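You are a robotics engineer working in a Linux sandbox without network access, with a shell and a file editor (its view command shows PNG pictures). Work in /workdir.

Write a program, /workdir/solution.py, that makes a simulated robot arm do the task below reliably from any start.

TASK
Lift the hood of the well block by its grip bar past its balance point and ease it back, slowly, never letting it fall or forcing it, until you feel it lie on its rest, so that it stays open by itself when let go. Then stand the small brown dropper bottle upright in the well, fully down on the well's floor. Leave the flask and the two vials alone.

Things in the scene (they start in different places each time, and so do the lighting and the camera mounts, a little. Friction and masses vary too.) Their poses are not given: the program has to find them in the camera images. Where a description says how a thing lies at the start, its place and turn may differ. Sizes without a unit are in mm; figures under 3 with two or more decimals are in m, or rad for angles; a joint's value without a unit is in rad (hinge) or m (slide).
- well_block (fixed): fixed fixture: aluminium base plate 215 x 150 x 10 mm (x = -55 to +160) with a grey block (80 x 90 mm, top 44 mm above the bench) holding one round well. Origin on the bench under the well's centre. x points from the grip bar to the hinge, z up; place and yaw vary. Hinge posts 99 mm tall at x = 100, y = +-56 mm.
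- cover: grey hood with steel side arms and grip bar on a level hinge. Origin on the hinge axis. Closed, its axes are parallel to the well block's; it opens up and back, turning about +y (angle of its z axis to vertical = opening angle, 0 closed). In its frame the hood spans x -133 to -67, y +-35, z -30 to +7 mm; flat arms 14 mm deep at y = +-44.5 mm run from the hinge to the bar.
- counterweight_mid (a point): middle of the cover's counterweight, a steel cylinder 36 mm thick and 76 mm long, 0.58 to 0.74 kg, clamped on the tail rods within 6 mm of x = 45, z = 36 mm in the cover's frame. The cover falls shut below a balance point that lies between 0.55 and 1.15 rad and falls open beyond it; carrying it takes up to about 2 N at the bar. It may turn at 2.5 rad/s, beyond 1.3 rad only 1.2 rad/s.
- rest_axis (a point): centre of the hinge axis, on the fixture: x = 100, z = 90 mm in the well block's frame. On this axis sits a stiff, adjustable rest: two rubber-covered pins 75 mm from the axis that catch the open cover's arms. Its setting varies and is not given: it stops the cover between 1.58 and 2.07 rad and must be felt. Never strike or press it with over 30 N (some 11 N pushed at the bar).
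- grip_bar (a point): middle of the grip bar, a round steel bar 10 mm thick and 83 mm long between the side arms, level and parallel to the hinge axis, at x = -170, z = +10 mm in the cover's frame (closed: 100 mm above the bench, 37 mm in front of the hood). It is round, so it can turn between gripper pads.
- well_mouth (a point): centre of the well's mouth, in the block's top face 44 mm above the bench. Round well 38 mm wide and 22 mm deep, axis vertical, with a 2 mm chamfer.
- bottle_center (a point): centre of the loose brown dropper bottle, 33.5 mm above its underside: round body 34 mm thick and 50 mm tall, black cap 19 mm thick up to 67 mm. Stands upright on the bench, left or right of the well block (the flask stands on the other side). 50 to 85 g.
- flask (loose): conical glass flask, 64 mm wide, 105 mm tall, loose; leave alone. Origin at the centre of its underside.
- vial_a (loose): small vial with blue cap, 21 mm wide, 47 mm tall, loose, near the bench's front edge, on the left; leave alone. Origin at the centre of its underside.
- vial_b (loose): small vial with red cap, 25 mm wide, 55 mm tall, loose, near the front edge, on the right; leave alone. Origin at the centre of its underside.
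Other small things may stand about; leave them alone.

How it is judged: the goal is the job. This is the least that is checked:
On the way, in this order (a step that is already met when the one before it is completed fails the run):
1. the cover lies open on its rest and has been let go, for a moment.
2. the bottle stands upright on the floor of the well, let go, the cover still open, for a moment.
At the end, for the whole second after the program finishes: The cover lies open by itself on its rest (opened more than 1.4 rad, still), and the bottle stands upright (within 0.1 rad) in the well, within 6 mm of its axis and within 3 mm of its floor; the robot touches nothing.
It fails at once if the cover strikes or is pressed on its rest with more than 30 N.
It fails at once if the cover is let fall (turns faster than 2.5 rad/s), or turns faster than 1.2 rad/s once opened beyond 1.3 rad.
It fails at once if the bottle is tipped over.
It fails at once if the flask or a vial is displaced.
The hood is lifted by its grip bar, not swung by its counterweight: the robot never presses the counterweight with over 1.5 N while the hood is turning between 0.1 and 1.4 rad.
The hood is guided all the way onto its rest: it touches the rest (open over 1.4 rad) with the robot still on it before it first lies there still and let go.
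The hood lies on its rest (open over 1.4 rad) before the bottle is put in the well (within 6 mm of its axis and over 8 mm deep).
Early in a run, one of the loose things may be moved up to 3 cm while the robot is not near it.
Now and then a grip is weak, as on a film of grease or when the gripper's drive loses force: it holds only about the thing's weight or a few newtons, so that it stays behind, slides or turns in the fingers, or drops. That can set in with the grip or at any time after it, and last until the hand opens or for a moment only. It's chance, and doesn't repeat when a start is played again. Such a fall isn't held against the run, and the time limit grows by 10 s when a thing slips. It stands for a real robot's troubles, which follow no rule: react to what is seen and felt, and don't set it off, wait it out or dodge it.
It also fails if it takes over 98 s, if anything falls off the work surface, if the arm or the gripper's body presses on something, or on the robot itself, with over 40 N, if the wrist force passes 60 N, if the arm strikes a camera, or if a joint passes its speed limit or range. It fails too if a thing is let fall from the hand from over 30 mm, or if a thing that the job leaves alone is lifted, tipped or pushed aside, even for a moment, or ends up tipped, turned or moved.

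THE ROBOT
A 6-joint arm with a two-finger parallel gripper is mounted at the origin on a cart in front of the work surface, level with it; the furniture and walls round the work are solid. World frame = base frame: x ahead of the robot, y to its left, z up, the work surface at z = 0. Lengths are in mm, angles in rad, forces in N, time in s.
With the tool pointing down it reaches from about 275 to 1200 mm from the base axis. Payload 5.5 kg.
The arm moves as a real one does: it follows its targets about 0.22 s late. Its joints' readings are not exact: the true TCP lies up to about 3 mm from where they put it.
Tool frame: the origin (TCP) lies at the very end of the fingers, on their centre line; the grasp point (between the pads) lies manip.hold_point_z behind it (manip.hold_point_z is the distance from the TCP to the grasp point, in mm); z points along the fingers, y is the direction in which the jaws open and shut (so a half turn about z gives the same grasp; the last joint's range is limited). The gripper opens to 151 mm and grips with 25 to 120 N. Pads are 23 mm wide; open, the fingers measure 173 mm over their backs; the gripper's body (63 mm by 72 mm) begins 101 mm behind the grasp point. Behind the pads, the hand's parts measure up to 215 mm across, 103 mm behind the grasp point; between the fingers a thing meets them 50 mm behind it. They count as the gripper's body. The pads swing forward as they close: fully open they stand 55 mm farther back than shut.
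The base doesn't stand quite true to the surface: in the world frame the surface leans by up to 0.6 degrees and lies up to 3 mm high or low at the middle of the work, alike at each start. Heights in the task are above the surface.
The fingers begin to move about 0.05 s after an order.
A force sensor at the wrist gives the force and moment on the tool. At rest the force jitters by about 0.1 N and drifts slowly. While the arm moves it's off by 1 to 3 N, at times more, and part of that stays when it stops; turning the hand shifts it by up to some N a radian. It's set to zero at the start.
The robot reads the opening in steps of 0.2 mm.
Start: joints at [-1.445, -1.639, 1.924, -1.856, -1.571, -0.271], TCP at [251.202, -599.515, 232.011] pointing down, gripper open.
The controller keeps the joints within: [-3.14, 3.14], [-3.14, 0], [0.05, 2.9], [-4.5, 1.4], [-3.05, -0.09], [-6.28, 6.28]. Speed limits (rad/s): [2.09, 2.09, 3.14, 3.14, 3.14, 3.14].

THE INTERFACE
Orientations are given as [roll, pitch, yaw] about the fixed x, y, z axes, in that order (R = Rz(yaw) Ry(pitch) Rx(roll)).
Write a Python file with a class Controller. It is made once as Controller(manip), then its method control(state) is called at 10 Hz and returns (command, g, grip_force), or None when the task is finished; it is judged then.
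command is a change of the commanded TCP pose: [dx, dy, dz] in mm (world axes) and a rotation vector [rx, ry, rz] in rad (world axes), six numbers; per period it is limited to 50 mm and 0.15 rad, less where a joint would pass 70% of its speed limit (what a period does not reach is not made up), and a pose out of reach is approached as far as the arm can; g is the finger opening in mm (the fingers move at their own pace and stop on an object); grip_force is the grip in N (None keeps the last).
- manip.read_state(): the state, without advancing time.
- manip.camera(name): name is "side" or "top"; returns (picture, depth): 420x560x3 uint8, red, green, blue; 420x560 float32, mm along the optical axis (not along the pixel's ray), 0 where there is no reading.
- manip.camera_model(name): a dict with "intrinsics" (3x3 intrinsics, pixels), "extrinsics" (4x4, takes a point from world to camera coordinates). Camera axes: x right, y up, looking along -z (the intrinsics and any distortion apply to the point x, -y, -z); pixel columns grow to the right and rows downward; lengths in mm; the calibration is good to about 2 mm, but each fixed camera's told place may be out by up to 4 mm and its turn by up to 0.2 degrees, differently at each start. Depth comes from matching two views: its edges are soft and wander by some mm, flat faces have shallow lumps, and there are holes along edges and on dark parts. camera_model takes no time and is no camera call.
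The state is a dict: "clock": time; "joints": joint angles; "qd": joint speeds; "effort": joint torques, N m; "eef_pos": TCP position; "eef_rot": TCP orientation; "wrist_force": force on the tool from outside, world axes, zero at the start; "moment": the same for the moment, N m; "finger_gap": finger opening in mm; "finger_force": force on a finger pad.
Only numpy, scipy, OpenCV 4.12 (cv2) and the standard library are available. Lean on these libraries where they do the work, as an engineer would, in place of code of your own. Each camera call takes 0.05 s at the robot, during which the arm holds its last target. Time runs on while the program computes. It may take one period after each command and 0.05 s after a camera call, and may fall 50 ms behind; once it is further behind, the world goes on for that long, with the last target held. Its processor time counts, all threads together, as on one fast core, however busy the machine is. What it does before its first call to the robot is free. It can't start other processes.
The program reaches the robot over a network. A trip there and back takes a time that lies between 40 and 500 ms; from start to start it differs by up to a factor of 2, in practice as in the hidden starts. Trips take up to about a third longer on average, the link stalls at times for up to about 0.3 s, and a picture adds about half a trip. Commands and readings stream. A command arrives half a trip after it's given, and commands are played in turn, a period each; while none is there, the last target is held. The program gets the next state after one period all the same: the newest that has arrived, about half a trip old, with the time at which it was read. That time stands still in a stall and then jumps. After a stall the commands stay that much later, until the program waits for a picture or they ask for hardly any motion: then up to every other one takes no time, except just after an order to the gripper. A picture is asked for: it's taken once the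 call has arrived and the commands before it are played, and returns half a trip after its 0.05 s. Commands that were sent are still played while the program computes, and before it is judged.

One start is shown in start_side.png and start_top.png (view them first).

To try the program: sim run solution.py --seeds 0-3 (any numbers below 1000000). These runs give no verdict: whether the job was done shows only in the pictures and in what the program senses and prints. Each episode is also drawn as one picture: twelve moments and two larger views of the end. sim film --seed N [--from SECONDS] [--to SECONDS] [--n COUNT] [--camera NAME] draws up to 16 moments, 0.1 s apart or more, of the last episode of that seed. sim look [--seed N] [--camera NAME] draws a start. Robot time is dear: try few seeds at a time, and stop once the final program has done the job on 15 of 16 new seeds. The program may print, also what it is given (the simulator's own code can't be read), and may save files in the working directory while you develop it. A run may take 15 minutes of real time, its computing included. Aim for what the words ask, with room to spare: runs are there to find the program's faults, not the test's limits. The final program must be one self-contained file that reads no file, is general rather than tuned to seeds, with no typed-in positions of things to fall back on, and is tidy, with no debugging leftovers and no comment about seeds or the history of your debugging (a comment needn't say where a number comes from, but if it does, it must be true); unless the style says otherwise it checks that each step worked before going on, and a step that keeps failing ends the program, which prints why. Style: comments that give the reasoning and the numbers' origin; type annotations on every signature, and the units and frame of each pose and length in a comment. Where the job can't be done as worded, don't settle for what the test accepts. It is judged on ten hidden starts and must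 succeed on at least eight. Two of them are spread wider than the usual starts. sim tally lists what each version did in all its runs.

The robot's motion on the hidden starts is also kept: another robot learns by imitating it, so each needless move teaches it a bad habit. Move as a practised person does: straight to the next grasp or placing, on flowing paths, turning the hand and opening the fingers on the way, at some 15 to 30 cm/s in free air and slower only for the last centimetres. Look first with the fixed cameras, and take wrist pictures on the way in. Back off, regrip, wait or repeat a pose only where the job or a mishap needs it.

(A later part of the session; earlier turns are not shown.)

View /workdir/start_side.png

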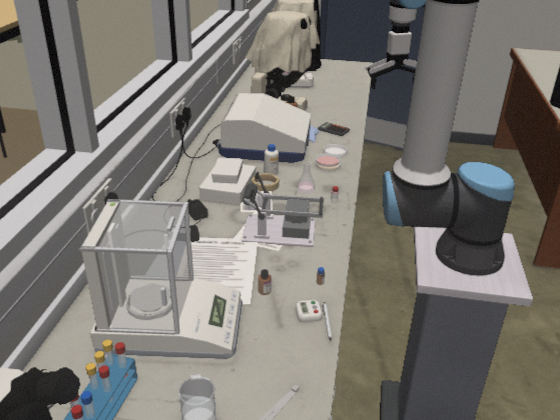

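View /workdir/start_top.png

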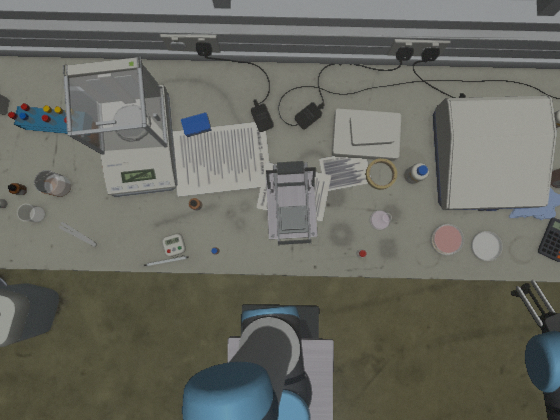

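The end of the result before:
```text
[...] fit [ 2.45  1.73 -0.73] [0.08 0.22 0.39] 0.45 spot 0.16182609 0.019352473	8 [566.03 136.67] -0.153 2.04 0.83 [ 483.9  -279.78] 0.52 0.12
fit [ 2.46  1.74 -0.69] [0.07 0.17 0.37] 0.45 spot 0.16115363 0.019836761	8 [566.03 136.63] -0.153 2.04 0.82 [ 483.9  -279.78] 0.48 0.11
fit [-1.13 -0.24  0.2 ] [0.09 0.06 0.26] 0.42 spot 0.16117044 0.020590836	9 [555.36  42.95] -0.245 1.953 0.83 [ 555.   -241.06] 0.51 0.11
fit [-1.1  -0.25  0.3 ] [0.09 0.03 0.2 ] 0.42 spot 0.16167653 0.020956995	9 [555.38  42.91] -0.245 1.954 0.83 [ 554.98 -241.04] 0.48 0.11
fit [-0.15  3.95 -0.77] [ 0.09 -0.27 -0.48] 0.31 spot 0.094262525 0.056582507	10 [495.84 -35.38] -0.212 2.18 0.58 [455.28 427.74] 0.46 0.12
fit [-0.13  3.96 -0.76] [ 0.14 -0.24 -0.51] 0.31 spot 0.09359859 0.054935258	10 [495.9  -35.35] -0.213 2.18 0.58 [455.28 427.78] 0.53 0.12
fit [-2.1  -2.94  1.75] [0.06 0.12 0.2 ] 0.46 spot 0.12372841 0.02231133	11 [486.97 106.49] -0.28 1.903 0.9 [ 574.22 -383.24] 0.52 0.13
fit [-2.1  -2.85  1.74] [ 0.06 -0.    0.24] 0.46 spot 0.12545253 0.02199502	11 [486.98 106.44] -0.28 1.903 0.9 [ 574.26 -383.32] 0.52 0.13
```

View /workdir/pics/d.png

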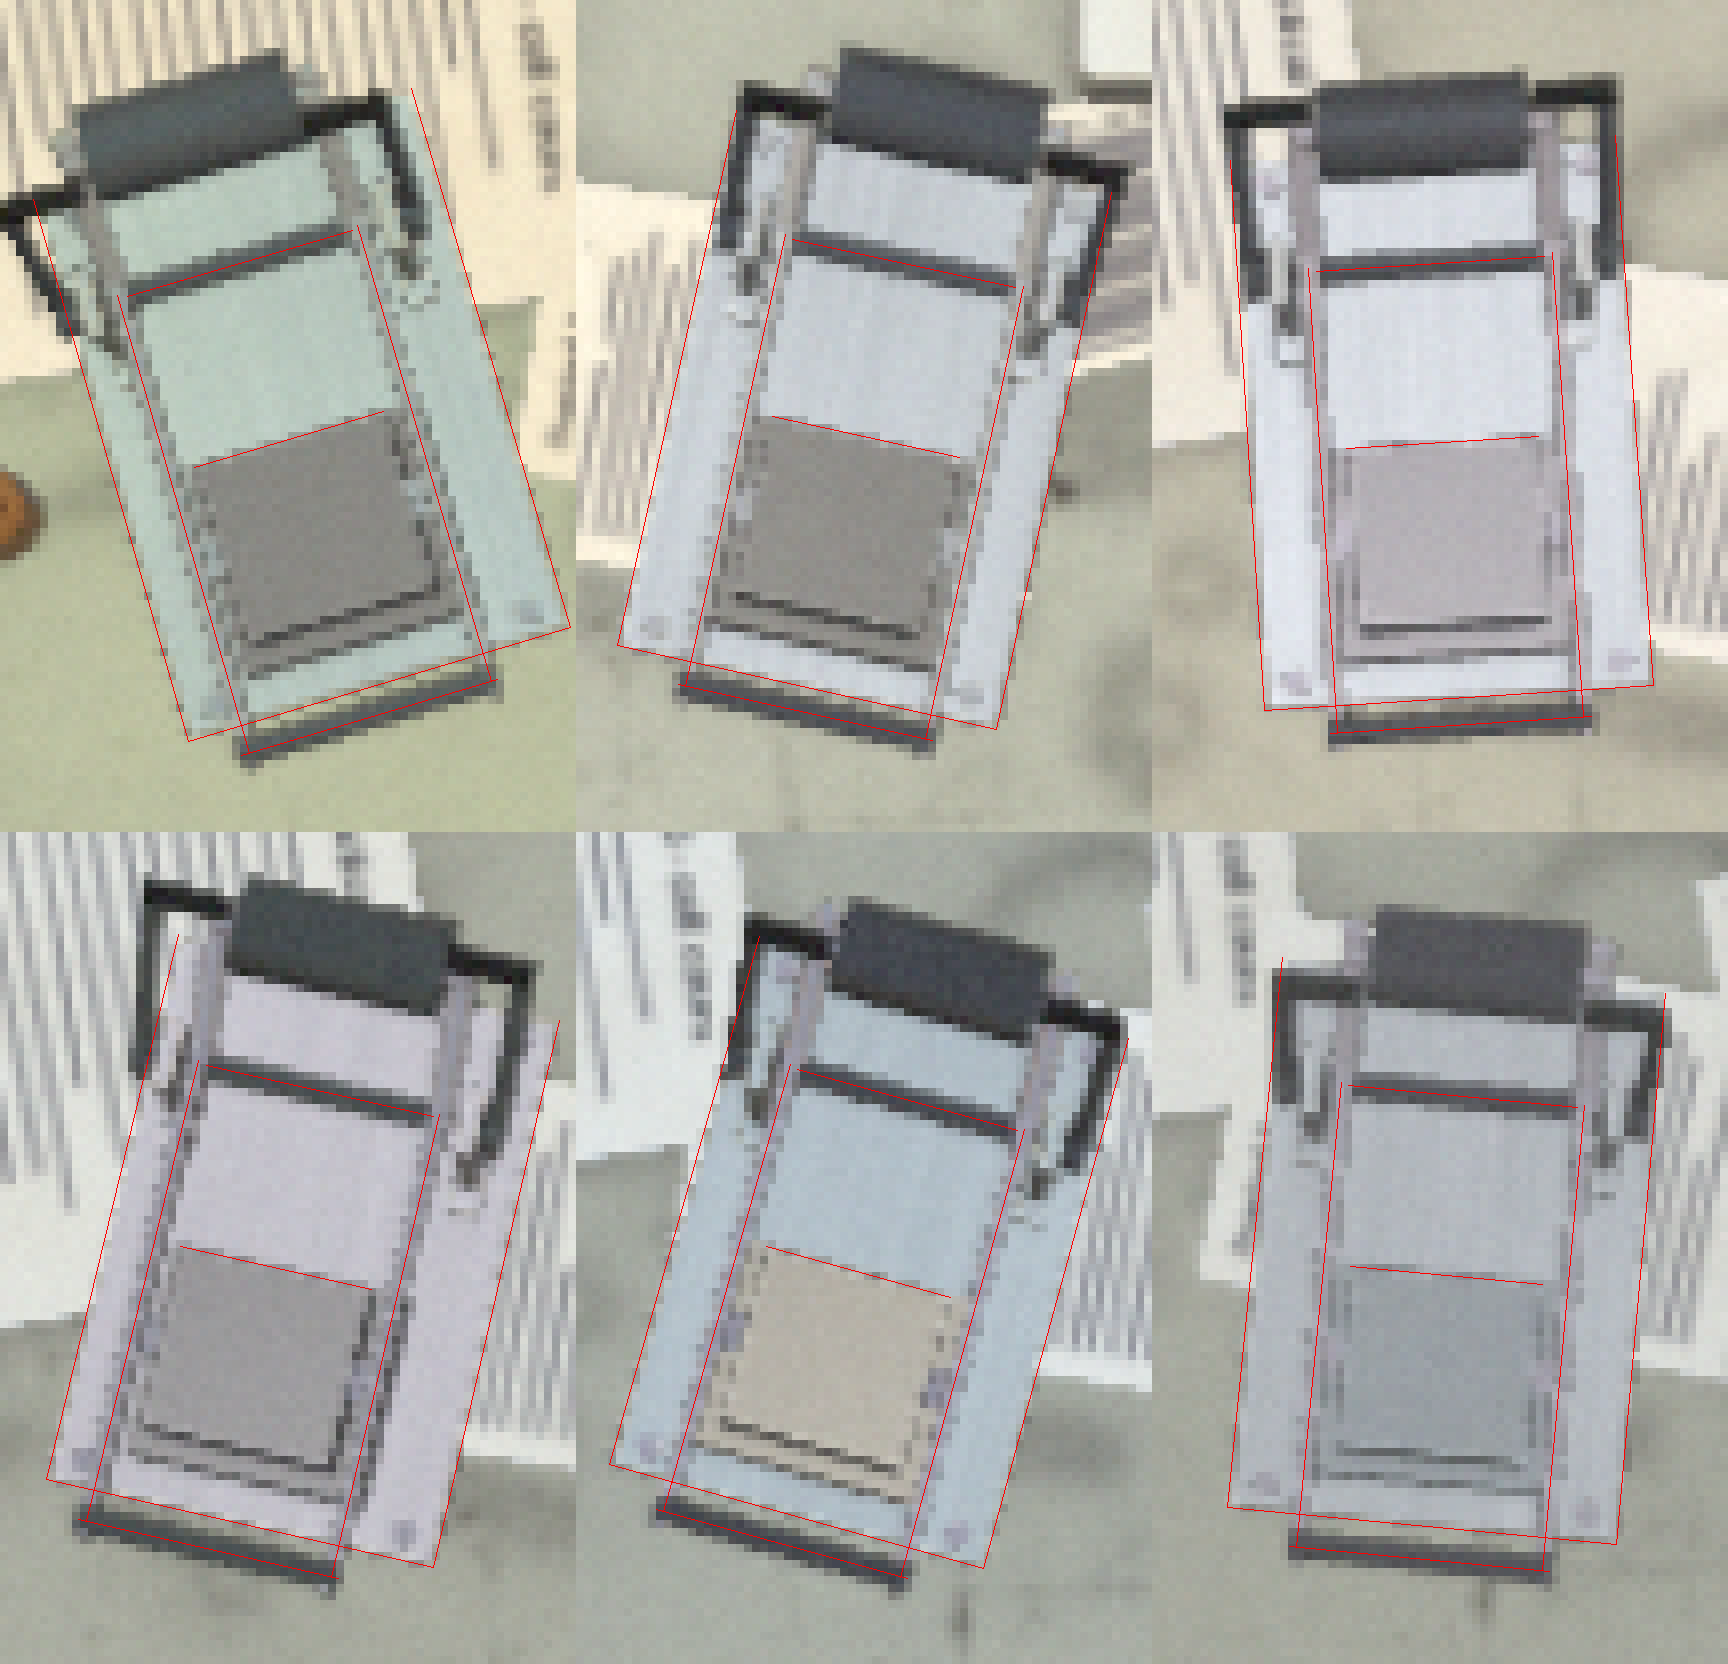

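```bash
cd /workdir; python3 - <<'E'
s=open('solution.py').read()
s=s.replace("    c0 = change\n","").replace("    print('fit', c0, change[:3] - c0, round(contrast(change, steel), 2), end=' ')\n","")
import re
s=re.sub(r"    print\('spot'.*\n","",s)
s+='''

# ---------------------------------------------------------------------------------------------
# Planning
# ---------------------------------------------------------------------------------------------

TRAVEL_SPEED, CARRY_SPEED = 280.0, 200.0  # mm/s
ACCELERATION, BRAKING = 600.0, 300.0  # mm/s^2
GRIP_FORCE = 25.0  # N, the gripper's least
BAR_OPENING, BOTTLE_OPENING = 32.0, 52.0
BAR_THICKNESS = 10.0
BOTTLE_GRASP_Z = 30.0
PIN_LEAD = 0.27


def hand_rotation(yaw: float, lean: float = 0.0) -> Rotation:
    """Tool pointing down, jaws along world yaw (rad), the wrist leant back along it by lean (rad)."""
    return Rotation.from_euler("ZYZX", [yaw, -lean, -np.pi / 2, np.pi][:3]) * Rotation.from_euler("x", np.pi)


def smooth(share: float) -> float:
    """An S-curve from 0 to 1 as share goes from 0 to 1, level beyond."""
    share = min(max(share, 0.0), 1.0)
    return share * share * (3 - 2 * share)


def plan_path(corners: list[Array], blend: float, speed: float, end_speed: float) -> tuple[Array, Array]:
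    """One point per period along a polyline with rounded corners, and the share travelled."""
    knots = [corners[0]]
    for before, corner, after in zip(corners, corners[1:], corners[2:]):
        for neighbour in (before, None, after):
            if neighbour is None:
                knots.append(corner)
            else:
                length = np.linalg.norm(neighbour - corner)
                knots.append(corner + (neighbour - corner) * min(2 * blend / max(length, 1e-6), 0.5))
    knots += [(knots[-1] + corners[-1]) / 2, corners[-1]]
    spans = len(knots) - 2
    curve = BSpline(np.r_[0, 0, np.arange(spans + 1), spans, spans], np.array(knots), 2)
    dense = curve(np.linspace(0, spans, 600))
    along = np.r_[0, np.cumsum(np.linalg.norm(np.diff(dense, axis=0), axis=1) + 1e-9)]
    distance = np.linspace(0, along[-1], 300)
    points = np.column_stack([np.interp(distance, along, axis) for axis in dense.T])
    step = distance[1]
    bend = np.linalg.norm(np.gradient(np.gradient(points, step, axis=0), step, axis=0), axis=1)
    limit = np.minimum(speed, np.sqrt(ACCELERATION / (bend + 1e-9))) ** 2
    limit[0], limit[-1] = 0.0, end_speed ** 2
    apart = distance[:, None] - distance
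    speeds = np.sqrt((limit + 2 * np.where(apart > 0, ACCELERATION, -BRAKING) * apart).min(axis=1))
    times = np.r_[0, np.cumsum(2 * step / (speeds[1:] + speeds[:-1]))]
    ticks = np.linspace(0, times[-1], int(np.ceil(times[-1] / PERIOD)) + 1)[1:]
    reached = np.interp(ticks, times, distance)
    return np.column_stack([np.interp(reached, distance, axis) for axis in points.T]), reached / distance[-1]


def highest_along(clutter: Array, start: Array, end: Array, width: float) -> float:
    """Height (mm) of the tallest clutter within width (mm) of a line on the bench (world)."""
    line, offsets = (end - start)[:2], clutter[:, :2] - start[:2]
    share = np.clip(offsets @ line / max(line @ line, 1e-6), 0, 1)
    near = np.linalg.norm(offsets - share[:, None] * line, axis=1) < width
    return float(clutter[near, 2].max(initial=0.0))


def free_yaw(clutter: Array, bottle: Array, preferred: float) -> float:
    """The jaws' world yaw (rad) nearest to the preferred one that keeps the hand off the clutter."""
    half = BOTTLE_OPENING / 2
    parts = ((half + 11, 12, 0), (half + 35, 22, 45))

    def clearance(yaw: float) -> float:
        local = abs(Block(np.append(bottle[:2], 0), yaw).from_world(clutter))
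        return min(np.linalg.norm(np.maximum(np.column_stack(
            [local[:, 0] - along, local[:, 1] - across, BOTTLE_GRASP_Z + up - local[:, 2]]), 0),
            axis=1).min(initial=np.inf) for along, across, up in parts)

    turns = sorted(np.arange(-7, 8) * 0.2, key=abs)
    return preferred + max(turns, key=lambda turn: min(clearance(preferred + turn), 12))


# ---------------------------------------------------------------------------------------------
# Acting
# ---------------------------------------------------------------------------------------------

class Controller:
    """Runs the job as a generator that yields one command per period."""

    def __init__(self, manip: Any) -> None:
        self.manip = manip
        self.state: State = manip.read_state()
        self.fresh = True
        self.position = np.array(self.state["eef_pos"], float)
        self.rotation = Rotation.from_euler("xyz", self.state["eef_rot"])
        self.opening = float(self.state["finger_gap"])
        self.tag = ''
        self.job = self.do_job()

    def control(self, state: State) -> Optional[Command]:
        self.fresh = state["clock"] > self.state["clock"]
        self.state = state
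        try:
            return next(self.job, None)
        except Failure as failure:
            print(f"Stopped at {state['clock']:.1f} s: {failure}.")
            return None

    def step(self, position: Optional[Array] = None, rotation: Optional[Rotation] = None) -> Command:
        position = self.position if position is None else position
        rotation = self.rotation if rotation is None else rotation
        change = np.r_[position - self.position, (rotation * self.rotation.inv()).as_rotvec()]
        self.position, self.rotation = position, rotation
        return change, self.opening, GRIP_FORCE

    def wait(self, done: Callable[[], bool], timeout: float) -> Steps:
        for _ in range(round(timeout / PERIOD)):
            if done():
                return True
            yield self.step()
        return done()

    def arrived(self, within: float) -> bool:
        return bool(np.linalg.norm(self.state["eef_pos"] - self.position) < within)

    def glide(self, corners, rotation=None, speed=TRAVEL_SPEED, blend=50.0, end_speed=0.0, opening=None, span=(0.0, 0.85), abort=lambda: False) -> Steps:
        points, shares = plan_path([self.position, *corners], blend, speed, end_speed)
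        start, first_opening = self.rotation, self.opening
        turn = np.zeros(3) if rotation is None else (rotation * start.inv()).as_rotvec()
        for point, share in zip(points, shares):
            if abort():
                return False
            progress = smooth((share - span[0]) / (span[1] - span[0]))
            if opening is not None:
                self.opening = first_opening + progress * (opening - first_opening)
            yield self.step(point, Rotation.from_rotvec(progress * turn) * start)
        return True

    def look(self, camera: str) -> View:
        return View(*self.manip.camera(camera), self.manip.camera_model(camera))

    def pinch(self, force: float, size: float) -> None:
        if self.fresh:
            self.opening = float(np.clip(self.opening + 0.03 * (self.state["finger_force"] - force), size - 1.5, size + 1.0))

    def grasp_point(self) -> Array:
        rotation = Rotation.from_euler("xyz", self.state["eef_rot"])
        return self.state["eef_pos"] - rotation.apply([0, 0, self.manip.hold_point_z])

    def bar_pose(self, angle, radius, lean):
        rotation = hand_rotation(self.block.yaw, lean)
        bar = self.block.to_world(on_arc(angle + BAR_LEAD, radius))
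        return bar + rotation.apply([0, 0, self.manip.hold_point_z]), rotation

    def cover_reading(self):
        x, _, z = self.block.from_world(self.grasp_point()) - HINGE
        return float(np.arctan2(z, -x) - BAR_LEAD), float(np.hypot(x, z))

    def do_job(self) -> Steps:
        top = self.look("top")
        bench = HeightMap(top)
        self.block, pin, contrast = refine_fixture(top, match_fixture(bench))
        bottle = spot_bottle(top, bench, self.block.origin, 600)
        seen = self.block.origin.copy()
        clutter = bench.points()
        others = clutter[np.linalg.norm(clutter[:, :2] - bottle, axis=1) > 32]
        lean = 0.2
        position, rotation = self.bar_pose(0, BAR_RADIUS, lean)
        above = position - rotation.apply([0, 0, 80])
        self.tag = 'go'
        yield from self.glide([above, position], rotation, opening=BAR_OPENING)
        self.tag = 'close'
        yield from self.wait(lambda: self.arrived(6), 2)
        self.opening = 26
        yield from self.wait(lambda: self.arrived(1), 2)
        across = self.block.axes() @ [np.cos(lean), 0, np.sin(lean)]
        unloaded = self.state["wrist_force"]
        while self.state["finger_force"] < 0.5 and self.state["finger_gap"] > 7:
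            self.opening = max(self.opening - 1.0 * self.fresh, 0)
            yield self.step()
        push = (self.state["wrist_force"] - unloaded) @ across
        gap = self.state["finger_gap"]
        offset = (self.state["eef_pos"] - position) @ across + np.sign(push) * max(gap - BAR_THICKNESS, 0) / 2 + 0.04 * push
        print('offset', offset, gap, push)
        self.opening = gap
        self.tag = 'centre'
        self.block.origin = self.block.origin + self.block.axes()[:, 0] * offset / np.cos(lean)
        yield self.step(*self.bar_pose(0, BAR_RADIUS, lean))
        yield from self.wait(lambda: self.arrived(0.4), 0.6)
        self.opening = 0
        yield from self.wait(lambda: self.state["finger_force"] > 15, 1)
        self.tag = 'swing'
        slow_from = pin - PIN_LEAD
        angle, radius, rate, light = 0.0, BAR_RADIUS, 0.0, False
        while angle < slow_from:
            rate = min(rate + 0.08, 0.45, np.sqrt(0.012 ** 2 + 2 * 0.4 * max(slow_from - angle - rate * PERIOD, 0)))
            angle += rate * PERIOD
            felt, reach = self.cover_reading()
            outward = self.block.axes() @ (on_arc(felt + BAR_LEAD, 1.0) - HINGE)
            if angle < 0.5:
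                radius += 0.5 * (reach + 0.02 * (self.state["wrist_force"] - unloaded) @ outward - radius)
            else:
                if not light:
                    self.opening, light = 9.5, True
                self.pinch(2.0, BAR_THICKNESS)
                if angle < 0.9:
                    radius += 4 * rate * PERIOD
            shrink = 0.04 * rate ** 2 * BAR_RADIUS / 2
            yield self.step(*self.bar_pose(angle, radius + shrink, lean * (1 - smooth((angle - 0.8) / 0.7))))
        self.tag = 'creep'
        history = []
        while angle < REST_MAX + 0.05:
            felt, reach = self.cover_reading()
            forward = self.block.axes() @ (on_arc(felt + BAR_LEAD + np.pi / 2, 1.0) - HINGE)
            history.append(-self.state["wrist_force"] @ forward)
            if len(history) > 5 and history[-1] - np.median(history[-15:]) > 1.2:
                break
            angle += 0.012 * PERIOD * self.fresh
            yield self.step(*self.bar_pose(angle, radius, 0))
        print('pin', pin, 'felt', felt, 'diff', pin - felt, 'radius', radius)
        self.tag = 'rest'
        yield self.step(*self.bar_pose(felt, radius, 0))
        yield from self.wait(lambda: False, 0.6)
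        self.opening = 26
        yield from self.wait(lambda: self.state["finger_gap"] > 20, 1)
        top = self.look("top"); self.look("side")
        again = spot_bottle(top, HeightMap(top), bottle, 45)
        print('bottle', bottle, again)
        bottle = bottle if again is None else again
        grasp = np.append(bottle, BOTTLE_GRASP_Z) + self.block.origin - seen
        yaw = free_yaw(others, grasp, self.block.yaw)
        up = self.position + 60 * UP
        over = np.append(grasp[:2], up[2] - 60)
        self.tag = 'tob'
        yield from self.glide([up, over, grasp], hand_rotation(yaw), opening=BOTTLE_OPENING, span=(0.15, 0.8), blend=80)
        yield from self.wait(lambda: self.arrived(3), 2)
        self.tag = 'grip'
        self.opening = 0
        yield from self.wait(lambda: self.state["finger_force"] > 15, 1.5)
        well = self.block.to_world([0, 0, BOTTLE_GRASP_Z + FLOOR_Z])
        height = BOTTLE_GRASP_Z + 110
        self.tag = 'carry'
        yield from self.glide([np.append(grasp[:2], height), np.append(well[:2], height), well + 28 * UP], hand_rotation(self.block.yaw), speed=CARRY_SPEED, end_speed=15, span=(0.2, 0.8))
        self.tag = 'down'
        size = self.state["finger_gap"] + 2
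        self.opening = size - 1
        history = []
        while self.position[2] > well[2] - 6:
            history.append(self.state["wrist_force"][2])
            if len(history) > 5 and history[-1] - np.median(history[-15:]) > 2.5:
                break
            self.pinch(5, size)
            yield self.step(self.position - 1.2 * UP * self.fresh)
        print('floor', self.state["eef_pos"][2] - well[2])
        self.tag = 'seat'
        yield self.step(np.append(self.position[:2], self.state["eef_pos"][2]))
        yield from self.wait(lambda: False, 0.6)
        self.opening = 48
        yield from self.wait(lambda: self.state["finger_gap"] > 42, 1)
        self.tag = 'out'
        yield from self.glide([self.position + 60 * UP])
        yield from self.wait(lambda: self.arrived(3), 2)
        self.look("top"); self.look("side")
'''
s=s.replace('''Rotation.from_euler("ZYZX", [yaw, -lean, -np.pi / 2, np.pi][:3]) * Rotation.from_euler("x", np.pi)''','''Rotation.from_euler("ZY", [yaw, -lean]) * Rotation.from_euler("ZX", [-np.pi / 2, np.pi])''')
open('solution.py','w').write(s)
E
cat > hook.py <<'E'

import pickle as _pk, time as _t, sys as _s
_Base=Controller
class Controller(_Base):
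    def __init__(s,m):
        s._log=[];s._pics=[];s._f=None
        super().__init__(m)
    def look(s,c):
        v=super().look(c);s._pics.append((c,v.colour.astype('u1'),v.depth,dict(intrinsics=v.intrinsics,extrinsics=v.extrinsics)));return v
    def control(s,st):
        if s._f is None: s._f=open(f'data/run_{_t.time_ns()}.pkl','wb');print('LOG',s._f.name)
        r=super().control(st)
        g=s.job;names=[]
        while g is not None and getattr(g,'gi_frame',None) is not None: names.append(g.gi_code.co_name);g=g.gi_yieldfrom
        b=getattr(s,'block',None)
        _pk.dump(dict(st,cmd=s.position.copy(),g=s.opening,tag=getattr(s,'tag','/'.join(names[-2:])),block=b and (b.origin.copy(),b.yaw),pics=s._pics),s._f);s._pics=[];s._f.flush()
        return r
E
cat > go.sh <<'E'
#!/bin/bash
# usage: go.sh first last
cat solution.py hook.py ${EXTRA} > dev.py
sim run dev.py --seeds $1-$2 > data/out_$1_$2.txt
awk '/^seed [0-9]+:/{s=$2; sub(":","",s)} /LOG/{system("mv " $2 " data/r" s ".pkl")}' data/out_$1_$2.txt
grep -v LOG data/out_$1_$2.txt | sed 's/ (forces smoothed.*limit)//'
E
chmod +x go.sh
cat > show.py <<'E'
import pickle,sys,numpy as np
from scipy.spatial.transform import Rotation as Rot
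def rd(n):
    f=open(f'data/r{n}.pkl','rb');L=[]
    while True:
        try:L.append(pickle.load(f))
        except Exception:return L
if __name__=='__main__':
  np.set_printoptions(precision=1,suppress=True,linewidth=200,floatmode='fixed')
  for l in rd(sys.argv[1]):
    if len(sys.argv)>2 and not any(a in l['tag'] for a in sys.argv[2:]):continue
    o,yaw=l['block'];B=Rot.from_euler('z',yaw).inv();F=B.apply(l['wrist_force'])
    p=B.apply(l['eef_pos']-o);q=B.apply(l['eef_pos']-Rot.from_euler('xyz',l['eef_rot']).apply([0,0,18])-o)-[100,0,90];ph=np.arctan2(q[2],-q[0])
    ex=f"th {ph-.0588:.3f} R {np.hypot(q[0],q[2]):.1f} Fr {F@[-np.cos(ph),0,np.sin(ph)]:.1f} Ft {F@[np.sin(ph),0,np.cos(ph)]:.2f}" if abs(np.hypot(q[0],q[2])-170)<12 and abs(p[1])<5 else f"{p} F {F}"
    print(f"{l['clock']:.2f} {l['tag']} {ex} lead {B.apply(l['cmd']-l['eef_pos'])} g {l['g']:.2f} {l['finger_gap']:.1f} ff {l['finger_force']:.2f}")
E
./go.sh 0 0; python3 show.py 0 close centre swing creep rest grip down seat| tr -s ' '
```

```text
seed 0: stopped at 28.88 s: the force at the wrist passed 60 N (28.88 s, 0.33 s of it while the program computed)
  peaks: {'wrist_N': 60.97, 'joint_speed': 0.41}
  printed:
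    offset -1.8338014876804867 13.056 -2.289560383540191
    pin 1.867179922607499 felt 1.6629472046661884 diff 0.2042327179413106 radius 172.44396881940756
    bottle [501.27540123 430.63485552] [503.99561358 413.41806531]
    floor 13.78636214770377
seed 0 drawn, picture: /workdir/pics/film_14_0.png
1 run
4.08 close th 0.117 R 176.6 Fr -0.9 Ft -0.06 lead [ 3.9 0.3 -20.8] g 32.00 32.1 ff 0.00
4.18 close th 0.070 R 173.8 Fr -0.8 Ft -0.27 lead [ 2.4 0.1 -12.3] g 32.00 32.1 ff 0.00
4.28 close th 0.039 R 172.2 Fr -0.7 Ft -0.01 lead [ 1.4 0.1 -6.8] g 32.00 32.1 ff 0.00
4.39 close th 0.016 R 171.1 Fr -0.1 Ft -0.33 lead [ 0.6 0.0 -2.7] g 26.00 32.1 ff 0.00
4.48 close th 0.007 R 170.7 Fr -0.3 Ft -0.12 lead [ 0.3 0.0 -1.3] g 26.00 32.1 ff 0.00
4.58 close th 0.003 R 170.5 Fr -0.5 Ft 0.08 lead [ 0.1 0.0 -0.5] g 25.00 32.1 ff 0.00
4.68 close th 0.001 R 170.4 Fr -0.2 Ft 0.27 lead [ 0.1 0.0 -0.2] g 24.00 26.1 ff 0.00
4.79 close th 0.000 R 170.3 Fr -0.3 Ft 0.07 lead [ 0.0 0.0 -0.1] g 23.00 25.5 ff 0.00
4.89 close th 0.000 R 170.3 Fr -0.3 Ft 0.05 lead [ 0.0 0.0 -0.0] g 22.00 24.6 ff 0.00
4.98 close th 0.000 R 170.3 Fr -0.3 Ft 0.06 lead [-0.0 0.0 -0.0] g 21.00 24.0 ff 0.00
5.08 close th 0.000 R 170.3 Fr -0.3 Ft 0.14 lead [-0.0 0.0 -0.0] g 20.00 23.0 ff 0.00
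5.17 close th -0.000 R 170.3 Fr -0.3 Ft 0.12 lead [-0.0 0.0 -0.0] g 19.00 22.1 ff 0.00
5.28 close th 0.000 R 170.3 Fr -0.4 Ft 0.07 lead [-0.0 0.0 -0.0] g 18.00 20.9 ff 0.00
5.39 close th -0.000 R 170.3 Fr -0.2 Ft 0.19 lead [0.0 0.0 0.0] g 17.00 19.6 ff 0.00
5.49 close th -0.000 R 170.3 Fr -0.4 Ft 0.18 lead [0.0 0.0 0.0] g 16.00 18.6 ff 0.00
5.59 close th -0.000 R 170.3 Fr -0.2 Ft 0.07 lead [0.0 0.0 0.0] g 15.00 17.5 ff 0.00
5.68 close th 0.000 R 170.3 Fr -0.4 Ft 0.16 lead [-0.0 0.0 -0.0] g 14.00 17.1 ff 0.00
5.78 close th 0.000 R 170.3 Fr -0.3 Ft 0.13 lead [-0.0 0.0 -0.0] g 13.00 15.9 ff 0.00
5.88 close th 0.000 R 170.3 Fr -0.3 Ft 0.17 lead [-0.0 0.0 -0.0] g 12.00 15.0 ff 0.00
5.98 close th 0.000 R 170.3 Fr -0.2 Ft 0.11 lead [-0.0 0.0 -0.0] g 11.00 14.0 ff 0.00
6.08 centre th -0.000 R 168.6 Fr 2.1 Ft 0.83 lead [-1.7 -0.0 0.1] g 13.06 13.1 ff 1.04
6.19 centre th -0.002 R 168.9 Fr 9.5 Ft 3.31 lead [-1.4 -0.0 0.4] g 13.06 11.7 ff 4.57
6.29 centre th -0.003 R 169.1 Fr 2.6 Ft 0.51 lead [-1.1 -0.0 0.5] g 13.06 11.7 ff 1.35
6.38 centre th 0.000 R 168.8 Fr -0.6 Ft -0.14 lead [-1.5 -0.0 0.0] g 13.06 13.1 ff 0.05
6.48 centre th 0.000 R 169.4 Fr -0.2 Ft 0.10 lead [-0.9 0.0 -0.0] g 13.06 13.1 ff 0.00
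6.59 centre th 0.000 R 169.9 Fr -0.3 Ft -0.01 lead [-0.4 0.0 -0.0] g 0.00 13.1 ff 0.00
6.69 centre th -0.000 R 170.1 Fr -0.4 Ft 0.16 lead [-0.2 0.0 0.0] g 0.00 13.1 ff 0.00
6.78 centre th -0.000 R 170.2 Fr -0.4 Ft 0.10 lead [-0.1 -0.0 0.0] g 0.00 13.1 ff 0.00
6.88 swing th 0.001 R 170.3 Fr 6.7 Ft 7.44 lead [-0.0 0.0 1.2] g 0.00 8.1 ff 24.42
6.98 swing th 0.001 R 170.3 Fr 6.0 Ft 6.82 lead [0.1 0.0 3.9] g 0.00 8.1 ff 24.44
7.08 swing th 0.001 R 170.3 Fr 5.7 Ft 6.49 lead [ 0.4 -0.0 8.0] g 0.00 8.1 ff 24.45
7.19 swing th 0.002 R 170.3 Fr -0.1 Ft -0.85 lead [ 1.0 -0.0 13.3] g 0.00 7.9 ff 24.69
7.28 swing th 0.006 R 170.4 Fr -1.7 Ft -1.92 lead [ 1.9 -0.0 19.3] g 0.00 7.9 ff 24.76
7.38 swing th 0.018 R 170.5 Fr -2.1 Ft -1.91 lead [ 3.1 0.0 24.8] g 0.00 7.9 ff 24.74
7.49 swing th 0.040 R 170.5 Fr -2.4 Ft -1.99 lead [ 4.7 0.0 28.7] g 0.00 7.9 ff 24.74
7.58 swing th 0.062 R 170.6 Fr -3.2 Ft -3.05 lead [ 6.5 0.0 32.3] g 0.00 7.9 ff 24.74
7.67 swing th 0.096 R 170.6 Fr -2.7 Ft -2.68 lead [ 8.3 0.0 33.9] g 0.00 7.9 ff 24.87
7.78 swing th 0.139 R 170.7 Fr -4.3 Ft -2.40 lead [ 9.9 0.0 33.8] g 0.00 7.9 ff 24.83
7.88 swing th 0.181 R 170.8 Fr -2.0 Ft -1.80 lead [11.5 -0.0 33.8] g 0.00 7.9 ff 24.87
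7.98 swing th 0.225 R 170.8 Fr -0.8 Ft -2.22 lead [13.1 -0.0 33.5] g 0.00 7.9 ff 24.88
8.07 swing th 0.265 R 170.9 Fr -0.2 Ft -2.43 lead [14.8 -0.1 33.6] g 0.00 7.9 ff 24.85
8.18 swing th 0.313 R 171.0 Fr 1.7 Ft -1.97 lead [16.1 -0.1 32.5] g 10.19 7.9 ff 24.90
8.27 swing th 0.350 R 171.1 Fr 2.4 Ft -2.14 lead [18.0 -0.1 33.1] g 10.87 7.9 ff 24.86
8.38 swing th 0.402 R 171.2 Fr 5.0 Ft -1.48 lead [18.9 -0.1 31.2] g 11.00 7.9 ff 24.92
8.47 swing th 0.441 R 171.2 Fr 2.6 Ft -0.71 lead [20.6 -0.1 31.3] g 10.98 10.2 ff 1.26
8.58 swing th 0.495 R 171.3 Fr 0.5 Ft -0.91 lead [21.2 -0.1 29.2] g 10.94 10.9 ff 0.61
8.68 swing th 0.540 R 171.4 Fr 0.5 Ft -0.69 lead [22.4 -0.1 28.2] g 10.89 10.9 ff 0.61
8.79 swing th 0.589 R 171.6 Fr 1.0 Ft -0.16 lead [23.3 -0.1 26.7] g 10.86 10.9 ff 0.76
8.88 swing th 0.630 R 171.8 Fr 1.0 Ft -0.55 lead [24.9 -0.0 26.1] g 10.81 10.9 ff 0.58
8.97 swing th 0.672 R 172.0 Fr 0.8 Ft 0.36 lead [26.4 -0.0 25.4] g 10.77 10.9 ff 0.35
9.09 swing th 0.724 R 172.2 Fr 0.8 Ft 0.02 lead [26.5 -0.0 23.1] g 10.71 10.8 ff 0.25
9.19 swing th 0.770 R 172.4 Fr -0.1 Ft 0.26 lead [27.4 -0.0 21.6] g 10.66 10.8 ff 0.13
9.29 swing th 0.814 R 172.6 Fr -0.5 Ft 0.11 lead [28.3 -0.0 20.2] g 10.60 10.8 ff 0.04
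9.38 swing th 0.856 R 172.7 Fr 0.1 Ft 0.28 lead [29.5 -0.0 19.1] g 10.54 10.8 ff 0.00
9.45 swing th 0.886 R 172.8 Fr 0.3 Ft 0.65 lead [32.3 -0.0 19.1] g 10.48 10.8 ff 0.01
9.58 swing th 0.946 R 172.9 Fr -0.5 Ft 0.61 lead [30.9 -0.0 16.1] g 10.42 10.6 ff 0.18
9.69 swing th 0.995 R 172.9 Fr -0.8 Ft 0.89 lead [30.9 -0.0 14.3] g 10.37 10.6 ff 0.29
9.78 swing th 1.032 R 173.0 Fr -0.7 Ft 0.65 lead [32.6 -0.0 13.4] g 10.32 10.6 ff 0.30
9.88 swing th 1.081 R 173.0 Fr -0.7 Ft 0.47 lead [32.6 -0.0 11.6] g 10.27 10.4 ff 0.31
9.97 swing th 1.119 R 173.0 Fr -0.9 Ft -0.31 lead [34.3 -0.0 10.5] g 10.22 10.4 ff 0.37
10.08 swing th 1.171 R 173.0 Fr -0.7 Ft 1.01 lead [33.1 -0.0 8.3] g 10.17 10.4 ff 0.39
10.18 swing th 1.216 R 173.0 Fr -0.7 Ft 0.70 lead [32.4 0.0 6.6] g 10.13 10.4 ff 0.43
10.28 swing th 1.261 R 173.0 Fr -0.8 Ft 0.90 lead [31.0 0.0 4.9] g 10.08 10.2 ff 0.46
10.39 swing th 1.309 R 173.0 Fr -1.2 Ft 1.34 lead [28.4 -0.0 3.2] g 10.04 10.2 ff 0.55
10.49 swing th 1.352 R 173.0 Fr -1.0 Ft 1.84 lead [26.0 0.0 1.9] g 9.99 10.2 ff 0.58
10.59 swing th 1.391 R 172.9 Fr -0.7 Ft 1.74 lead [23.4 0.0 1.0] g 9.95 10.0 ff 0.60
10.68 swing th 1.424 R 172.8 Fr -0.3 Ft 2.06 lead [21.1 0.0 0.3] g 9.91 10.0 ff 0.58
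10.79 swing th 1.459 R 172.7 Fr -0.6 Ft 1.21 lead [17.8 0.0 -0.2] g 9.87 10.0 ff 0.67
10.88 swing th 1.484 R 172.7 Fr -0.9 Ft 1.57 lead [15.8 0.0 -0.5] g 9.83 10.0 ff 0.75
10.97 swing th 1.509 R 172.6 Fr -0.7 Ft 1.87 lead [12.9 0.0 -0.6] g 9.80 10.0 ff 0.94
11.09 swing th 1.534 R 172.6 Fr -1.0 Ft 1.88 lead [ 9.6 0.0 -0.6] g 9.78 9.8 ff 1.24
11.18 swing th 1.550 R 172.5 Fr -1.2 Ft 1.41 lead [ 7.4 0.0 -0.5] g 9.76 9.8 ff 1.36
11.29 swing th 1.566 R 172.5 Fr -0.8 Ft 1.44 lead [ 5.0 0.0 -0.4] g 9.75 9.8 ff 1.62
11.38 swing th 1.576 R 172.5 Fr -0.8 Ft 1.56 lead [ 3.5 0.0 -0.3] g 9.74 9.8 ff 1.70
11.48 swing th 1.584 R 172.5 Fr -1.0 Ft 1.64 lead [ 2.3 0.0 -0.2] g 9.73 9.8 ff 1.84
11.57 creep th 1.589 R 172.5 Fr -0.6 Ft 1.62 lead [ 1.7 0.0 -0.1] g 9.73 9.8 ff 1.91
11.68 creep th 1.593 R 172.5 Fr -0.5 Ft 1.68 lead [ 1.2 0.0 -0.1] g 9.73 9.8 ff 1.96
11.77 creep th 1.595 R 172.5 Fr -0.6 Ft 1.65 lead [ 1.1 0.0 -0.1] g 9.73 9.8 ff 2.01
11.88 creep th 1.597 R 172.4 Fr -1.0 Ft 1.66 lead [ 0.9 0.0 -0.1] g 9.73 9.8 ff 1.99
11.98 creep th 1.598 R 172.4 Fr -0.7 Ft 1.83 lead [ 0.9 0.0 -0.1] g 9.73 9.8 ff 2.00
12.08 creep th 1.600 R 172.4 Fr -0.8 Ft 1.76 lead [ 0.9 0.0 -0.1] g 9.73 9.8 ff 1.99
12.18 creep th 1.601 R 172.5 Fr -0.9 Ft 1.76 lead [ 0.9 0.0 -0.1] g 9.73 9.8 ff 2.00
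12.29 creep th 1.602 R 172.5 Fr -0.9 Ft 1.54 lead [ 0.9 0.0 -0.1] g 9.73 9.8 ff 1.99
12.38 creep th 1.603 R 172.5 Fr -0.9 Ft 1.53 lead [ 0.9 0.0 -0.1] g 9.73 9.8 ff 1.99
12.47 creep th 1.605 R 172.5 Fr -0.6 Ft 1.46 lead [ 0.9 0.0 -0.1] g 9.73 9.8 ff 2.00
12.59 creep th 1.606 R 172.5 Fr -0.8 Ft 1.53 lead [ 0.9 0.0 -0.1] g 9.73 9.8 ff 2.00
12.68 creep th 1.607 R 172.5 Fr -0.8 Ft 1.65 lead [ 0.9 0.0 -0.1] g 9.73 9.8 ff 2.00
12.78 creep th 1.608 R 172.5 Fr -0.7 Ft 1.56 lead [ 0.9 0.0 -0.1] g 9.73 9.8 ff 1.99
12.88 creep th 1.609 R 172.5 Fr -0.7 Ft 1.64 lead [ 0.9 0.0 -0.1] g 9.73 9.8 ff 2.00
12.99 creep th 1.611 R 172.5 Fr -0.4 Ft 1.71 lead [ 0.9 0.0 -0.1] g 9.73 9.8 ff 2.02
13.07 creep th 1.612 R 172.5 Fr -0.7 Ft 1.86 lead [ 0.9 0.0 -0.1] g 9.73 9.8 ff 1.99
13.19 creep th 1.613 R 172.4 Fr -0.6 Ft 1.72 lead [ 0.9 0.0 -0.1] g 9.73 9.8 ff 2.00
13.27 creep th 1.614 R 172.5 Fr -0.8 Ft 1.59 lead [ 0.9 0.0 -0.1] g 9.73 9.8 ff 2.00
13.38 creep th 1.615 R 172.5 Fr -0.8 Ft 1.67 lead [ 0.9 0.0 -0.1] g 9.73 9.8 ff 2.00
13.49 creep th 1.617 R 172.5 Fr -0.6 Ft 1.35 lead [ 0.9 0.0 -0.1] g 9.73 9.8 ff 2.01
13.59 creep th 1.618 R 172.5 Fr -0.8 Ft 1.57 lead [ 0.9 0.0 -0.1] g 9.73 9.8 ff 2.00
13.68 creep th 1.619 R 172.5 Fr -0.7 Ft 1.65 lead [ 0.9 0.0 -0.1] g 9.73 9.8 ff 2.00
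13.78 creep th 1.620 R 172.5 Fr -0.7 Ft 1.64 lead [ 0.9 0.0 -0.1] g 9.73 9.8 ff 1.99
13.88 creep th 1.621 R 172.5 Fr -0.7 Ft 1.51 lead [ 0.9 0.0 -0.1] g 9.73 9.8 ff 2.00
13.98 creep th 1.623 R 172.5 Fr -0.4 Ft 1.43 lead [ 0.9 0.0 -0.1] g 9.73 9.8 ff 2.01
14.07 creep th 1.624 R 172.5 Fr -0.7 Ft 1.57 lead [ 0.9 0.0 -0.1] g 9.73 9.8 ff 1.99
14.18 creep th 1.625 R 172.5 Fr -0.6 Ft 1.53 lead [ 0.9 0.0 -0.1] g 9.73 9.8 ff 2.00
14.28 creep th 1.626 R 172.5 Fr -0.8 Ft 1.52 lead [ 0.9 0.0 -0.1] g 9.73 9.8 ff 1.99
14.38 creep th 1.627 R 172.4 Fr -0.7 Ft 1.58 lead [ 0.9 0.0 -0.1] g 9.73 9.8 ff 2.00
14.48 creep th 1.629 R 172.5 Fr -0.6 Ft 1.53 lead [ 0.9 0.0 -0.1] g 9.73 9.8 ff 2.01
14.57 creep th 1.630 R 172.5 Fr -0.6 Ft 1.60 lead [ 0.9 0.0 -0.1] g 9.73 9.8 ff 1.99
14.68 creep th 1.631 R 172.5 Fr -0.8 Ft 1.55 lead [ 0.9 0.0 -0.1] g 9.73 9.8 ff 2.00
14.77 creep th 1.632 R 172.5 Fr -0.7 Ft 1.65 lead [ 0.9 0.0 -0.1] g 9.73 9.8 ff 2.00
14.88 creep th 1.633 R 172.5 Fr -0.8 Ft 1.61 lead [ 0.9 0.0 -0.1] g 9.73 9.8 ff 2.00
14.99 creep th 1.635 R 172.5 Fr -0.6 Ft 1.67 lead [ 0.9 0.0 -0.1] g 9.73 9.8 ff 2.01
15.08 creep th 1.636 R 172.5 Fr -0.7 Ft 1.46 lead [ 0.9 0.0 -0.1] g 9.73 9.8 ff 2.00
15.18 creep th 1.637 R 172.5 Fr -0.7 Ft 1.51 lead [ 0.9 0.0 -0.1] g 9.73 9.8 ff 2.00
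15.28 creep th 1.638 R 172.4 Fr -0.5 Ft 1.64 lead [ 0.9 0.0 -0.1] g 9.73 9.8 ff 2.02
15.39 creep th 1.640 R 172.5 Fr -0.6 Ft 1.66 lead [ 0.9 0.0 -0.1] g 9.73 9.8 ff 2.00
15.47 creep th 1.641 R 172.5 Fr -0.8 Ft 1.62 lead [ 0.9 0.0 -0.1] g 9.73 9.8 ff 2.00
15.59 creep th 1.642 R 172.5 Fr -0.7 Ft 1.62 lead [ 0.9 0.0 -0.1] g 9.73 9.8 ff 2.00
15.68 creep th 1.643 R 172.5 Fr -0.7 Ft 1.93 lead [ 0.9 0.0 -0.1] g 9.73 9.8 ff 2.00
15.78 creep th 1.644 R 172.4 Fr -0.6 Ft 1.85 lead [ 0.9 0.0 -0.1] g 9.73 9.8 ff 2.01
15.88 creep th 1.645 R 172.5 Fr -0.7 Ft 1.70 lead [ 0.9 0.0 -0.1] g 9.73 9.8 ff 2.00
15.98 creep th 1.647 R 172.5 Fr -0.7 Ft 1.67 lead [ 0.9 0.0 -0.1] g 9.73 9.8 ff 2.00
16.07 creep th 1.648 R 172.5 Fr -0.7 Ft 1.64 lead [ 0.9 0.0 -0.1] g 9.73 9.8 ff 1.99
16.18 creep th 1.649 R 172.5 Fr -0.7 Ft 1.60 lead [ 0.9 0.0 -0.1] g 9.73 9.8 ff 2.00
16.28 creep th 1.650 R 172.5 Fr -0.6 Ft 1.56 lead [ 0.9 0.0 -0.1] g 9.73 9.8 ff 2.01
16.38 creep th 1.651 R 172.5 Fr -0.7 Ft 1.50 lead [ 0.9 0.0 -0.2] g 9.73 9.8 ff 2.00
16.48 creep th 1.653 R 172.5 Fr -0.7 Ft 1.74 lead [ 0.9 0.0 -0.1] g 9.73 9.8 ff 2.00
16.58 creep th 1.654 R 172.5 Fr -0.7 Ft 1.63 lead [ 0.9 0.0 -0.1] g 9.73 9.8 ff 1.99
16.68 creep th 1.655 R 172.5 Fr -0.7 Ft 1.59 lead [ 0.9 0.0 -0.1] g 9.73 9.8 ff 2.00
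16.78 creep th 1.656 R 172.5 Fr -0.6 Ft 1.55 lead [ 0.9 0.0 -0.1] g 9.73 9.8 ff 2.02
16.89 creep th 1.657 R 172.5 Fr -0.7 Ft 1.84 lead [ 0.9 0.0 -0.2] g 9.73 9.8 ff 2.00
16.98 creep th 1.659 R 172.5 Fr -0.6 Ft 1.80 lead [ 0.9 0.0 -0.2] g 9.73 9.8 ff 2.00
17.08 creep th 1.660 R 172.5 Fr -0.5 Ft 1.76 lead [ 0.9 0.0 -0.2] g 9.73 9.8 ff 1.99
17.18 creep th 1.661 R 172.5 Fr -0.5 Ft 1.36 lead [ 0.9 0.0 -0.2] g 9.73 9.8 ff 2.00
17.27 creep th 1.662 R 172.4 Fr -0.3 Ft 0.82 lead [ 0.9 0.0 -0.2] g 9.73 9.8 ff 2.02
17.38 rest th 1.663 R 172.4 Fr 0.3 Ft 0.02 lead [0.0 0.0 0.0] g 9.73 9.8 ff 2.08
17.48 rest th 1.664 R 172.4 Fr 0.5 Ft -0.88 lead [-0.2 0.0 0.0] g 9.73 9.8 ff 2.13
17.58 rest th 1.665 R 172.4 Fr 1.0 Ft -1.92 lead [-0.3 0.0 0.1] g 9.73 9.8 ff 2.24
17.69 rest th 1.665 R 172.4 Fr 0.9 Ft -1.87 lead [-0.3 0.0 0.1] g 9.73 9.8 ff 2.24
17.77 rest th 1.664 R 172.4 Fr 0.5 Ft -1.29 lead [-0.2 0.0 0.1] g 9.73 9.8 ff 2.15
17.88 rest th 1.663 R 172.4 Fr 0.0 Ft -0.44 lead [-0.1 0.0 0.0] g 9.73 9.8 ff 2.09
17.99 rest th 1.663 R 172.4 Fr 0.0 Ft -0.11 lead [-0.0 0.0 0.0] g 9.73 9.8 ff 2.06
18.07 rest th 1.663 R 172.4 Fr 0.0 Ft -0.05 lead [-0.0 0.0 0.0] g 26.00 9.8 ff 2.06
18.18 rest th 1.663 R 172.4 Fr -0.1 Ft 0.17 lead [0.0 0.0 0.0] g 26.00 9.8 ff 2.05
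18.27 rest th 1.663 R 172.4 Fr -0.1 Ft 0.10 lead [0.0 0.0 0.0] g 26.00 9.8 ff 2.05
22.98 grip [-114.6 355.1 32.4] F [ 0.1 -0.2 -0.3] lead [ 0.1 0.1 -2.4] g 0.00 52.0 ff 0.00
23.08 grip [-114.5 355.1 31.0] F [ 0.2 -0.2 0.1] lead [ 0.0 0.0 -1.0] g 0.00 52.0 ff 0.00
23.18 grip [-114.5 355.2 30.4] F [ 0.2 -0.1 -0.1] lead [ 0.0 0.0 -0.4] g 0.00 51.5 ff 0.00
23.29 grip [-114.5 355.2 30.2] F [0.3 0.0 0.9] lead [ 0.0 0.0 -0.2] g 0.00 33.8 ff 3.52
26.79 down [ -0.4 2.2 117.4] F [-0.3 -0.5 -0.5] lead [ 0.4 -2.2 -38.6] g 33.86 32.3 ff 25.16
26.89 down [ -0.1 0.9 106.9] F [ 0.1 0.4 -1.1] lead [ 0.1 -0.9 -29.3] g 34.47 32.3 ff 25.16
26.92 down [ -0.0 0.7 104.3] F [ 0.3 0.3 -1.1] lead [ 0.0 -0.7 -27.9] g 35.07 32.3 ff 25.16
26.92 down [ -0.0 0.7 104.3] F [ 0.3 0.3 -1.1] lead [ 0.0 -0.7 -27.9] g 35.07 32.3 ff 25.16
27.18 down [-0.1 0.1 85.2] F [ 0.2 -0.2 -0.9] lead [ 0.1 -0.1 -10.0] g 35.01 33.8 ff 3.13
27.28 down [-0.1 0.0 81.5] F [ 0.7 0.0 -0.5] lead [ 0.1 -0.0 -7.5] g 34.86 34.4 ff 0.00
27.39 down [-0.0 0.0 79.5] F [ 0.2 -0.0 -0.3] lead [ 0.0 -0.0 -6.7] g 34.71 35.1 ff 0.00
27.48 down [-0.0 -0.0 78.1] F [0.2 0.1 0.2] lead [ 0.0 0.0 -6.5] g 34.56 35.1 ff 0.00
27.58 down [-0.0 -0.0 77.2] F [0.3 0.1 0.2] lead [ 0.0 0.0 -6.8] g 34.41 34.9 ff 0.00
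27.68 down [ 0.0 -0.0 76.3] F [ 0.3 -0.1 -0.2] lead [-0.0 0.0 -7.1] g 34.26 34.9 ff 0.00
27.79 down [ 0.0 -0.0 75.2] F [0.3 0.1 0.2] lead [-0.0 0.0 -7.2] g 34.11 34.8 ff 0.00
27.88 down [ 0.0 -0.0 74.2] F [ 0.3 -0.0 -0.0] lead [-0.0 0.0 -7.4] g 33.96 34.6 ff 0.00
27.98 down [ 0.0 -0.0 73.1] F [ 0.3 -0.2 -0.0] lead [-0.0 0.0 -7.5] g 33.81 34.4 ff 0.00
28.08 down [ 0.0 -0.0 71.9] F [ 0.6 -0.0 0.2] lead [-0.0 0.0 -7.5] g 33.66 34.2 ff 0.00
28.18 down [ 0.0 -0.0 70.7] F [ 0.3 -0.1 -0.1] lead [-0.0 0.0 -7.5] g 33.51 34.2 ff 0.00
28.28 down [ 0.0 -0.0 69.5] F [ 0.1 -0.1 0.1] lead [-0.0 0.0 -7.5] g 33.36 34.0 ff 0.00
28.39 down [ 0.0 -0.0 68.2] F [0.5 0.0 0.1] lead [-0.0 0.0 -7.4] g 33.21 33.8 ff 0.00
28.42 down [ 0.0 -0.0 67.9] F [ 0.1 -0.1 0.4] lead [-0.0 0.0 -8.3] g 33.06 33.8 ff 0.00
28.42 down [ 0.0 -0.0 67.9] F [ 0.1 -0.1 0.4] lead [-0.0 0.0 -8.3] g 33.06 33.8 ff 0.00
28.68 seat [ 0.7 0.0 65.8] F [-14.1 -0.9 36.7] lead [-0.7 -0.0 0.0] g 33.06 33.6 ff 18.57
28.78 seat [ 1.2 0.1 65.3] F [-20.3 -1.1 45.6] lead [-1.2 -0.1 0.5] g 33.06 33.6 ff 33.12
```

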